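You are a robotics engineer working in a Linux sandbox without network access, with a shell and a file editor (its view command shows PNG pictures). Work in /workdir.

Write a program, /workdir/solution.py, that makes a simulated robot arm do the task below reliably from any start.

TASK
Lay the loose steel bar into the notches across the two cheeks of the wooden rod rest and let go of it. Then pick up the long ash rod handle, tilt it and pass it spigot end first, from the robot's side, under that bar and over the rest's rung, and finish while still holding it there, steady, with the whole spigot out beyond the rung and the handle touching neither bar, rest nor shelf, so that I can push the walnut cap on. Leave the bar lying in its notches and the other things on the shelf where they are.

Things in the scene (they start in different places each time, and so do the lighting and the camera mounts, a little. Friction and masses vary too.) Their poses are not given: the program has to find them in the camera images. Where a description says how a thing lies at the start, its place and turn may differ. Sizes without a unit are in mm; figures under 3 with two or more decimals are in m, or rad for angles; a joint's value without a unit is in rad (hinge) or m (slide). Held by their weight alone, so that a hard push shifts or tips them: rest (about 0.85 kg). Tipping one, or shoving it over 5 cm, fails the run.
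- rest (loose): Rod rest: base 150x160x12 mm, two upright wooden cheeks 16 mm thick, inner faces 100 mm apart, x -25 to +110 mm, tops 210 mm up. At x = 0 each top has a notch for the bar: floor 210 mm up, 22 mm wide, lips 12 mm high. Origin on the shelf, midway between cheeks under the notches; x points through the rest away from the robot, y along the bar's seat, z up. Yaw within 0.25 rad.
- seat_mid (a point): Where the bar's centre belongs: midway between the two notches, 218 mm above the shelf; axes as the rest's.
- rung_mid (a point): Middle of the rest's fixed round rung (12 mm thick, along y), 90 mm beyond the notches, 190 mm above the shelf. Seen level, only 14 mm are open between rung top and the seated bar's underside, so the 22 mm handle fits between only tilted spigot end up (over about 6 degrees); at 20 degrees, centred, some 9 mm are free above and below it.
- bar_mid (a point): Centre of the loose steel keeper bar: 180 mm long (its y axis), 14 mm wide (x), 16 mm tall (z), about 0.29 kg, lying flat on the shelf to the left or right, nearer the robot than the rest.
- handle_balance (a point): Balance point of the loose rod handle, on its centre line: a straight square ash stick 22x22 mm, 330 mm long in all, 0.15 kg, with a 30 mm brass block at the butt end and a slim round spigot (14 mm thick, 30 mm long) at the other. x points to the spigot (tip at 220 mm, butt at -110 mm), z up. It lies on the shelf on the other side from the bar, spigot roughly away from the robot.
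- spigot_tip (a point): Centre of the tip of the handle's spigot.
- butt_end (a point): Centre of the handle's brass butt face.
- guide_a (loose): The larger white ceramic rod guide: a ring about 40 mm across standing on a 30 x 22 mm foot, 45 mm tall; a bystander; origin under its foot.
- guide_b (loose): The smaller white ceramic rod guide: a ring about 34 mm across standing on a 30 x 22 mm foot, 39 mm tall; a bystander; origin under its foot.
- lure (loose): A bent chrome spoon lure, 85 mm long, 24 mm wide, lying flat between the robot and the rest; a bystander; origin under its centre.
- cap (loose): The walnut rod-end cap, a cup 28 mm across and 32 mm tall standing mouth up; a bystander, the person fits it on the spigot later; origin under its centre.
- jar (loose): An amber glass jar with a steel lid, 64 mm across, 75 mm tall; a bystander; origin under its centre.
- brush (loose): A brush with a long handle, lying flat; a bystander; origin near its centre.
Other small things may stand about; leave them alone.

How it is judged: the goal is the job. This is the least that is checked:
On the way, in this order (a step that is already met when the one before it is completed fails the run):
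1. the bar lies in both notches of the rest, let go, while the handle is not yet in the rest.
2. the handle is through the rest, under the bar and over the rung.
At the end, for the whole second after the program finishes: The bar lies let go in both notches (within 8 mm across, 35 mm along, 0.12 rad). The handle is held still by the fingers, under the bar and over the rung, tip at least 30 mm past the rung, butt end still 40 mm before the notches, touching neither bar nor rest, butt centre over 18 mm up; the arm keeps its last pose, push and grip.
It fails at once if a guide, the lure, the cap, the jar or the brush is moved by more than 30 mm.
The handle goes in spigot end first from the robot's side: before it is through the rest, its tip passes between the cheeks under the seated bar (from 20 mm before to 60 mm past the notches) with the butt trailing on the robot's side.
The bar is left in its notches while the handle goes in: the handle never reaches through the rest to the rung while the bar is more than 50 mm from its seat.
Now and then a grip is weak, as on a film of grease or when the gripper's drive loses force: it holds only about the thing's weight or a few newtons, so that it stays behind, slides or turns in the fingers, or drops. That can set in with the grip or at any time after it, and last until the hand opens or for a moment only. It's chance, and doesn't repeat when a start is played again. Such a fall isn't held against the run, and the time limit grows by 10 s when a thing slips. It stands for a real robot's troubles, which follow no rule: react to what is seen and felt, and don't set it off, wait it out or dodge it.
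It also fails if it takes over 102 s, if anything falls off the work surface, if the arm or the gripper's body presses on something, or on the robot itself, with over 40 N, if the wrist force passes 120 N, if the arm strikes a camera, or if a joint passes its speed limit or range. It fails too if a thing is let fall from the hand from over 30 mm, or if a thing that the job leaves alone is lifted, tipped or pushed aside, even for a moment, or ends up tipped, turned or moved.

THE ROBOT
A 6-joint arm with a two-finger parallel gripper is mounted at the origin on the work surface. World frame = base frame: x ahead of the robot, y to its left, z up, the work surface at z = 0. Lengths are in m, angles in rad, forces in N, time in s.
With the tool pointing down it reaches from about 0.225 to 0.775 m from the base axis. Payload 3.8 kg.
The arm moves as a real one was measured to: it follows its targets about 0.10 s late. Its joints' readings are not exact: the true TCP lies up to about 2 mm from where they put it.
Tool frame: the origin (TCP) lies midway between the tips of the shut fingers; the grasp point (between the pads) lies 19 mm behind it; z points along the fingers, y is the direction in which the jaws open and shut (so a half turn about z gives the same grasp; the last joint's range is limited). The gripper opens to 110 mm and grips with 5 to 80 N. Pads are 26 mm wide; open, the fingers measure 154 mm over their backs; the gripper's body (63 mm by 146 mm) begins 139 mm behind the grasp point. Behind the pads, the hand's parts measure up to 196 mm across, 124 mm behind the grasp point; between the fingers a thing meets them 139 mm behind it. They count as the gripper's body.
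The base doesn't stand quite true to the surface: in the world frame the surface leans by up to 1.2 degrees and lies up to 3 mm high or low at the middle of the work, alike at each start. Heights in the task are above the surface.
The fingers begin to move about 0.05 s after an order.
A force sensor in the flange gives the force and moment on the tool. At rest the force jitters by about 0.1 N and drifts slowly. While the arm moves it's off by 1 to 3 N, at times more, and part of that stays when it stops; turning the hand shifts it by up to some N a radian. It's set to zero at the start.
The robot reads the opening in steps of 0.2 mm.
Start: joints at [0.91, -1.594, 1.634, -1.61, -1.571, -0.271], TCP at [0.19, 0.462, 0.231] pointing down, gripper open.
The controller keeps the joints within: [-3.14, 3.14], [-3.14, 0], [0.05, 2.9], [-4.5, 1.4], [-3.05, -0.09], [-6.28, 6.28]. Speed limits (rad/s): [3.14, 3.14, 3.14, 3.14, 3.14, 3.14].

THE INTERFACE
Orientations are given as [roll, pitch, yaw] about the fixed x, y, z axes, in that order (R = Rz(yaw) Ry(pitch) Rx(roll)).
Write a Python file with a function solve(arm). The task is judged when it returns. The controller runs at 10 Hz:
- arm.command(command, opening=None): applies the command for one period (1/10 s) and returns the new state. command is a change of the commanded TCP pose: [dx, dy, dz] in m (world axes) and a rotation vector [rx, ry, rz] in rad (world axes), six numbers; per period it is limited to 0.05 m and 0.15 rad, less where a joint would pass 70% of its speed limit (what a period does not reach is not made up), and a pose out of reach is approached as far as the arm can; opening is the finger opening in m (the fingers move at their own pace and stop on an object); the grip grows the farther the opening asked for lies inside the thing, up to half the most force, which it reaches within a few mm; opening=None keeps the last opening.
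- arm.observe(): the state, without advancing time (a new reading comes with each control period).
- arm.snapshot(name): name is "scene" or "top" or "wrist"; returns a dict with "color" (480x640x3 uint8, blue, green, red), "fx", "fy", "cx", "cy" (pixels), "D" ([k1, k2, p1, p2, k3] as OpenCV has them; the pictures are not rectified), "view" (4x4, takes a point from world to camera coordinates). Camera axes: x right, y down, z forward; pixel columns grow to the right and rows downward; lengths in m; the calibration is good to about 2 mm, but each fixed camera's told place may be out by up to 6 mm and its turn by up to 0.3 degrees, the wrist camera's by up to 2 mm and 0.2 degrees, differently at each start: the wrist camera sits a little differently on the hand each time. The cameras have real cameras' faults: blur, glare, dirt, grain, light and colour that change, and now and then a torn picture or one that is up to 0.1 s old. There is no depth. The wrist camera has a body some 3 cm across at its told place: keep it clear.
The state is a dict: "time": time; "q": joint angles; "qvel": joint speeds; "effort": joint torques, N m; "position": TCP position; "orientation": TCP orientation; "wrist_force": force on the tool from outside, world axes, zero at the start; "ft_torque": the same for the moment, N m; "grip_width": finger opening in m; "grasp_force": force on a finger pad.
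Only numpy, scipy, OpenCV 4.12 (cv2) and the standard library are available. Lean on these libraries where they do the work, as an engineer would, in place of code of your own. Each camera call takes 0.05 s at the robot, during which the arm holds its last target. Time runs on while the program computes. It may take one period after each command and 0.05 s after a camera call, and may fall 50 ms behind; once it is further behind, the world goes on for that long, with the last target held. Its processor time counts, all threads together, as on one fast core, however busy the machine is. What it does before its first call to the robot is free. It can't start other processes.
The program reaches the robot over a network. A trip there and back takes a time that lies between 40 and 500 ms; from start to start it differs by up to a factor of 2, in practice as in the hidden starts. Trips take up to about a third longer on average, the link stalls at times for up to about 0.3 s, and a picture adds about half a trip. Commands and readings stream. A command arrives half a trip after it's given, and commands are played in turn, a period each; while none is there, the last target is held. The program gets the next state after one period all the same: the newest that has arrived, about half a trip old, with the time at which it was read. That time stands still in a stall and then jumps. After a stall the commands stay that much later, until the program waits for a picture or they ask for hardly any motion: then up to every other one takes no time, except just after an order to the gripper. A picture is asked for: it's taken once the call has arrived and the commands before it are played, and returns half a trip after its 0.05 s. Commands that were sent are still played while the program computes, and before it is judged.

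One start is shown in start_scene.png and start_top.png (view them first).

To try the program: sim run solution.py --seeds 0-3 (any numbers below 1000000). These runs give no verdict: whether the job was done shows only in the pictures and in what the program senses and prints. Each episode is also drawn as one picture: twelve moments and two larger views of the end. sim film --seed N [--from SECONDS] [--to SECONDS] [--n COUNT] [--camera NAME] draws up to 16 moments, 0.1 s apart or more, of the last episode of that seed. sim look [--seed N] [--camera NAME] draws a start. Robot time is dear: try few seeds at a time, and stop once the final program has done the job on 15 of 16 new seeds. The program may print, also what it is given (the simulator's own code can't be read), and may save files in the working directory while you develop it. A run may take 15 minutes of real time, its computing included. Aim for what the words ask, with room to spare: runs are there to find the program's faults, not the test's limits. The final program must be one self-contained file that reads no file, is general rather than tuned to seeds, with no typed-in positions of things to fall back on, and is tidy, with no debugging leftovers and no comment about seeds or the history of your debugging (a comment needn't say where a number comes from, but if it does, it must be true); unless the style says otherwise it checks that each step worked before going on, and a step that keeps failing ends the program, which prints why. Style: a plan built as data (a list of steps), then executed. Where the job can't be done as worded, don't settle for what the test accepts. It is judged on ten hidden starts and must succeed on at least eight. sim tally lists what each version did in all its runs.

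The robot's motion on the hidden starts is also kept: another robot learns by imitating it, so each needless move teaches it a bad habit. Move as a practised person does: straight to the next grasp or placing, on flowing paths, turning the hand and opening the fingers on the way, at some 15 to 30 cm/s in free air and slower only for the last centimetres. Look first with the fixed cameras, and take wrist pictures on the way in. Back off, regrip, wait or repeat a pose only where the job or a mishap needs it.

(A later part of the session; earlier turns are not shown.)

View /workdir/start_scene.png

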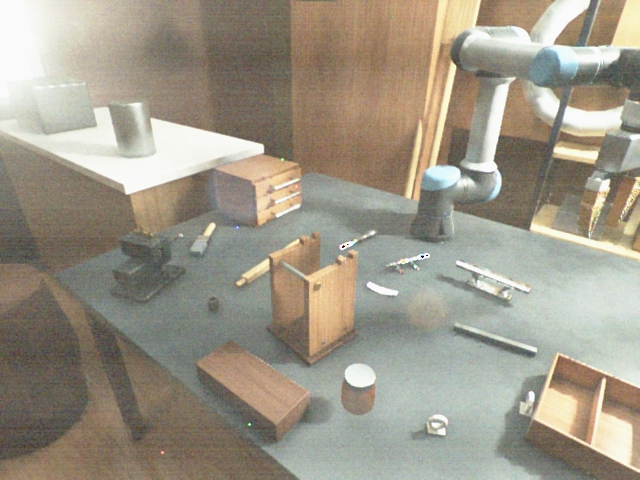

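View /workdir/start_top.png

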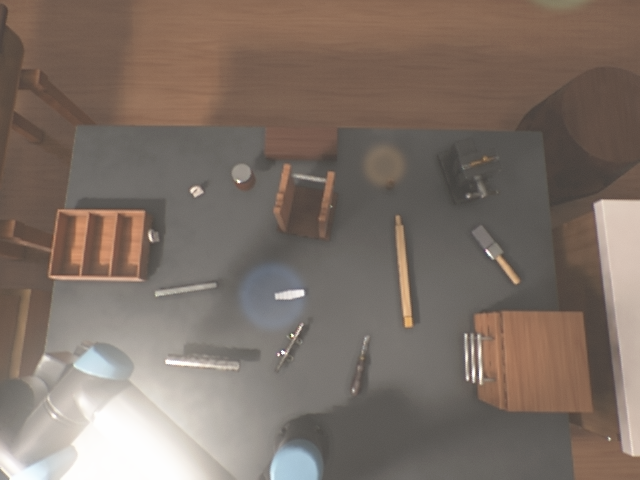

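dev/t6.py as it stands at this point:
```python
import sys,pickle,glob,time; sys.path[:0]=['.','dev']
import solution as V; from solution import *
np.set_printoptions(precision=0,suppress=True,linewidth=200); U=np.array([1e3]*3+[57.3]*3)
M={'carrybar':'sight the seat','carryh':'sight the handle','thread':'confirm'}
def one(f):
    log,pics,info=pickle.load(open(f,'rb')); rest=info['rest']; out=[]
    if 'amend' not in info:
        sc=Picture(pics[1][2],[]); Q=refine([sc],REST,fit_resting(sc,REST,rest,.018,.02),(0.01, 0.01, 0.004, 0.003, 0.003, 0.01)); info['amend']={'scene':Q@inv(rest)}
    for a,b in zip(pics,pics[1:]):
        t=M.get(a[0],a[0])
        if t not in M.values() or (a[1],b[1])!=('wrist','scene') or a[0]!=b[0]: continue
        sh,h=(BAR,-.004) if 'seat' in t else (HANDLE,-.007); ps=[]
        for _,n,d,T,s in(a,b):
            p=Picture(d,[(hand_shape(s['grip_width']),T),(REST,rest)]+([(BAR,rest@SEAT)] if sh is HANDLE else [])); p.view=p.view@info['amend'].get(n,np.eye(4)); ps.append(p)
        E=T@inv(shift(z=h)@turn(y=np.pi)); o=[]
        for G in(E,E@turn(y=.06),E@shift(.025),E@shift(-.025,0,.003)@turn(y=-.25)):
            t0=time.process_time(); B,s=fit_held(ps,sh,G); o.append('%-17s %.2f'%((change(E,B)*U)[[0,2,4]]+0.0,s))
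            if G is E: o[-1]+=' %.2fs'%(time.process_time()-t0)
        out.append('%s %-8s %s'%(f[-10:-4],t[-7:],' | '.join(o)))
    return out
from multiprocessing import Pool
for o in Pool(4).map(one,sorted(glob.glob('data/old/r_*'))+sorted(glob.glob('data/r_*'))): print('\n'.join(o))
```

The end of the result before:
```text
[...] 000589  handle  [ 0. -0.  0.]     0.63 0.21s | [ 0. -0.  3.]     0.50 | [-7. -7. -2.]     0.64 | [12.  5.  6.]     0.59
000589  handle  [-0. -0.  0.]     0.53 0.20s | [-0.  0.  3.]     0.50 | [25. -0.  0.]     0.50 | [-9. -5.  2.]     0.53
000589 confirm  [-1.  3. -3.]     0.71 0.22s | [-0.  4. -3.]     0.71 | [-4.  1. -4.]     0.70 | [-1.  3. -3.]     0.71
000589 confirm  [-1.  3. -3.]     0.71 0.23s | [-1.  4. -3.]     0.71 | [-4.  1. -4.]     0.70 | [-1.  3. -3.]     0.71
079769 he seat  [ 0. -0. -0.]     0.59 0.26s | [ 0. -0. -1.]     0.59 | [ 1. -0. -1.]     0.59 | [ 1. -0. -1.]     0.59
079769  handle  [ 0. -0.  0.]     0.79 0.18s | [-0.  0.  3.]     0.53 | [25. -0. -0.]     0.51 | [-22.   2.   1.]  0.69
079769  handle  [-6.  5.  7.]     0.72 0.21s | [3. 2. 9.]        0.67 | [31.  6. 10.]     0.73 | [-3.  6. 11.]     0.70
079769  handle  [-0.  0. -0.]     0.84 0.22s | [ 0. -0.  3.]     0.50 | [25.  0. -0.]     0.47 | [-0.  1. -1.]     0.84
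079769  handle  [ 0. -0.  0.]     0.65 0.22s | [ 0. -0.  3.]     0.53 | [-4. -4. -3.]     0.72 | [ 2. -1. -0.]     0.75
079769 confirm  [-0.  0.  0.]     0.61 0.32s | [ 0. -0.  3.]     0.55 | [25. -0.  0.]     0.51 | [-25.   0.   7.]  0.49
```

```bash
cd /workdir; cat > dev/t7.py <<'E'
import re
src=open('dev/t6.py').read()
src=src.replace("from multiprocessing","""import inspect
code=inspect.getsource(V.fit_held).replace("    if merit(moved) > merit(nearby)","    return moved, merit(moved)-merit(nearby)\\n    if merit(moved) > merit(nearby)")
exec(code,V.__dict__); fit_held=V.fit_held
from multiprocessing""")
exec(src)
E
python3 dev/t7.py > dev/o7.txt; python3 - <<'E'
import re,numpy as np
R=[]
for l in open('/workdir/dev/o7.txt'):
    if l[:6] in('895571','000589','079769') : continue
    m=re.findall(r'\[(.*?)\]\s+(-?[\d.]+)',l)
    if m: R.append((l[7:15],[(np.array(a.split(),float),float(b)) for a,b in m]))
np.set_printoptions(precision=2,linewidth=200,suppress=True)
for t in('he seat ',' handle ','confirm '):
    print(t)
    for k,n in enumerate(('nominal','3.4deg','25mm','combo')):
        g=np.sort([r[k][1] for tt,r in R if tt==t]); e=np.array([r[k][0] for tt,r in R if tt==t])
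        print('  ',n,g,'bad',int(((abs(e[:,0])>12)|(abs(e[:,2])>2)).sum()))
E
```

```text
he seat 
   nominal [-0.01 -0.01 -0.01 -0.   -0.   -0.   -0.    0.   -0.   -0.   -0.   -0.    0.    0.    0.01  0.01  0.01  0.01  0.01  0.02  0.02  0.02] bad 0
   3.4deg [0.08 0.09 0.11 0.12 0.12 0.13 0.13 0.15 0.16 0.16 0.16 0.16 0.17 0.18 0.19 0.19 0.2  0.2  0.21 0.21 0.22 0.26] bad 0
   25mm [0.01 0.03 0.14 0.22 0.22 0.23 0.24 0.25 0.26 0.27 0.28 0.29 0.3  0.3  0.32 0.33 0.33 0.33 0.34 0.36 0.36 0.39] bad 2
   combo [0.18 0.18 0.19 0.2  0.28 0.28 0.32 0.36 0.36 0.38 0.43 0.46 0.47 0.47 0.47 0.48 0.48 0.49 0.51 0.53 0.55 0.56] bad 5
 handle 
   nominal [-0.01 -0.01  0.    0.    0.01  0.01  0.01  0.01  0.01  0.01  0.01  0.02  0.02  0.02  0.02  0.03  0.03  0.04  0.04  0.04  0.07] bad 2
   3.4deg [0.03 0.03 0.04 0.06 0.08 0.08 0.08 0.09 0.09 0.09 0.1  0.1  0.11 0.12 0.12 0.12 0.13 0.14 0.16 0.22 0.24] bad 3
   25mm [0.03 0.04 0.04 0.04 0.05 0.05 0.05 0.06 0.06 0.07 0.08 0.09 0.1  0.1  0.11 0.11 0.13 0.13 0.13 0.14 0.2 ] bad 7
   combo [0.2  0.22 0.22 0.28 0.33 0.33 0.35 0.36 0.37 0.37 0.42 0.42 0.43 0.44 0.44 0.47 0.48 0.51 0.52 0.55 0.65] bad 2
confirm 
   nominal [-0.   -0.    0.   -0.    0.    0.01  0.02  0.02  0.02  0.02  0.03  0.03  0.04  0.05  0.05  0.05  0.05  0.06  0.06  0.07  0.07] bad 1
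   3.4deg [0.06 0.07 0.07 0.08 0.08 0.1  0.11 0.13 0.13 0.14 0.14 0.15 0.16 0.22 0.22 0.23 0.23 0.23 0.24 0.28 0.3 ] bad 2
   25mm [-0.03  0.02  0.06  0.08  0.09  0.09  0.11  0.11  0.12  0.13  0.13  0.13  0.14  0.16  0.18  0.18  0.19  0.19  0.2   0.25  0.31] bad 3
   combo [0.13 0.14 0.17 0.19 0.19 0.19 0.2  0.2  0.21 0.22 0.23 0.29 0.29 0.3  0.3  0.31 0.33 0.37 0.38 0.38 0.43] bad 3
```

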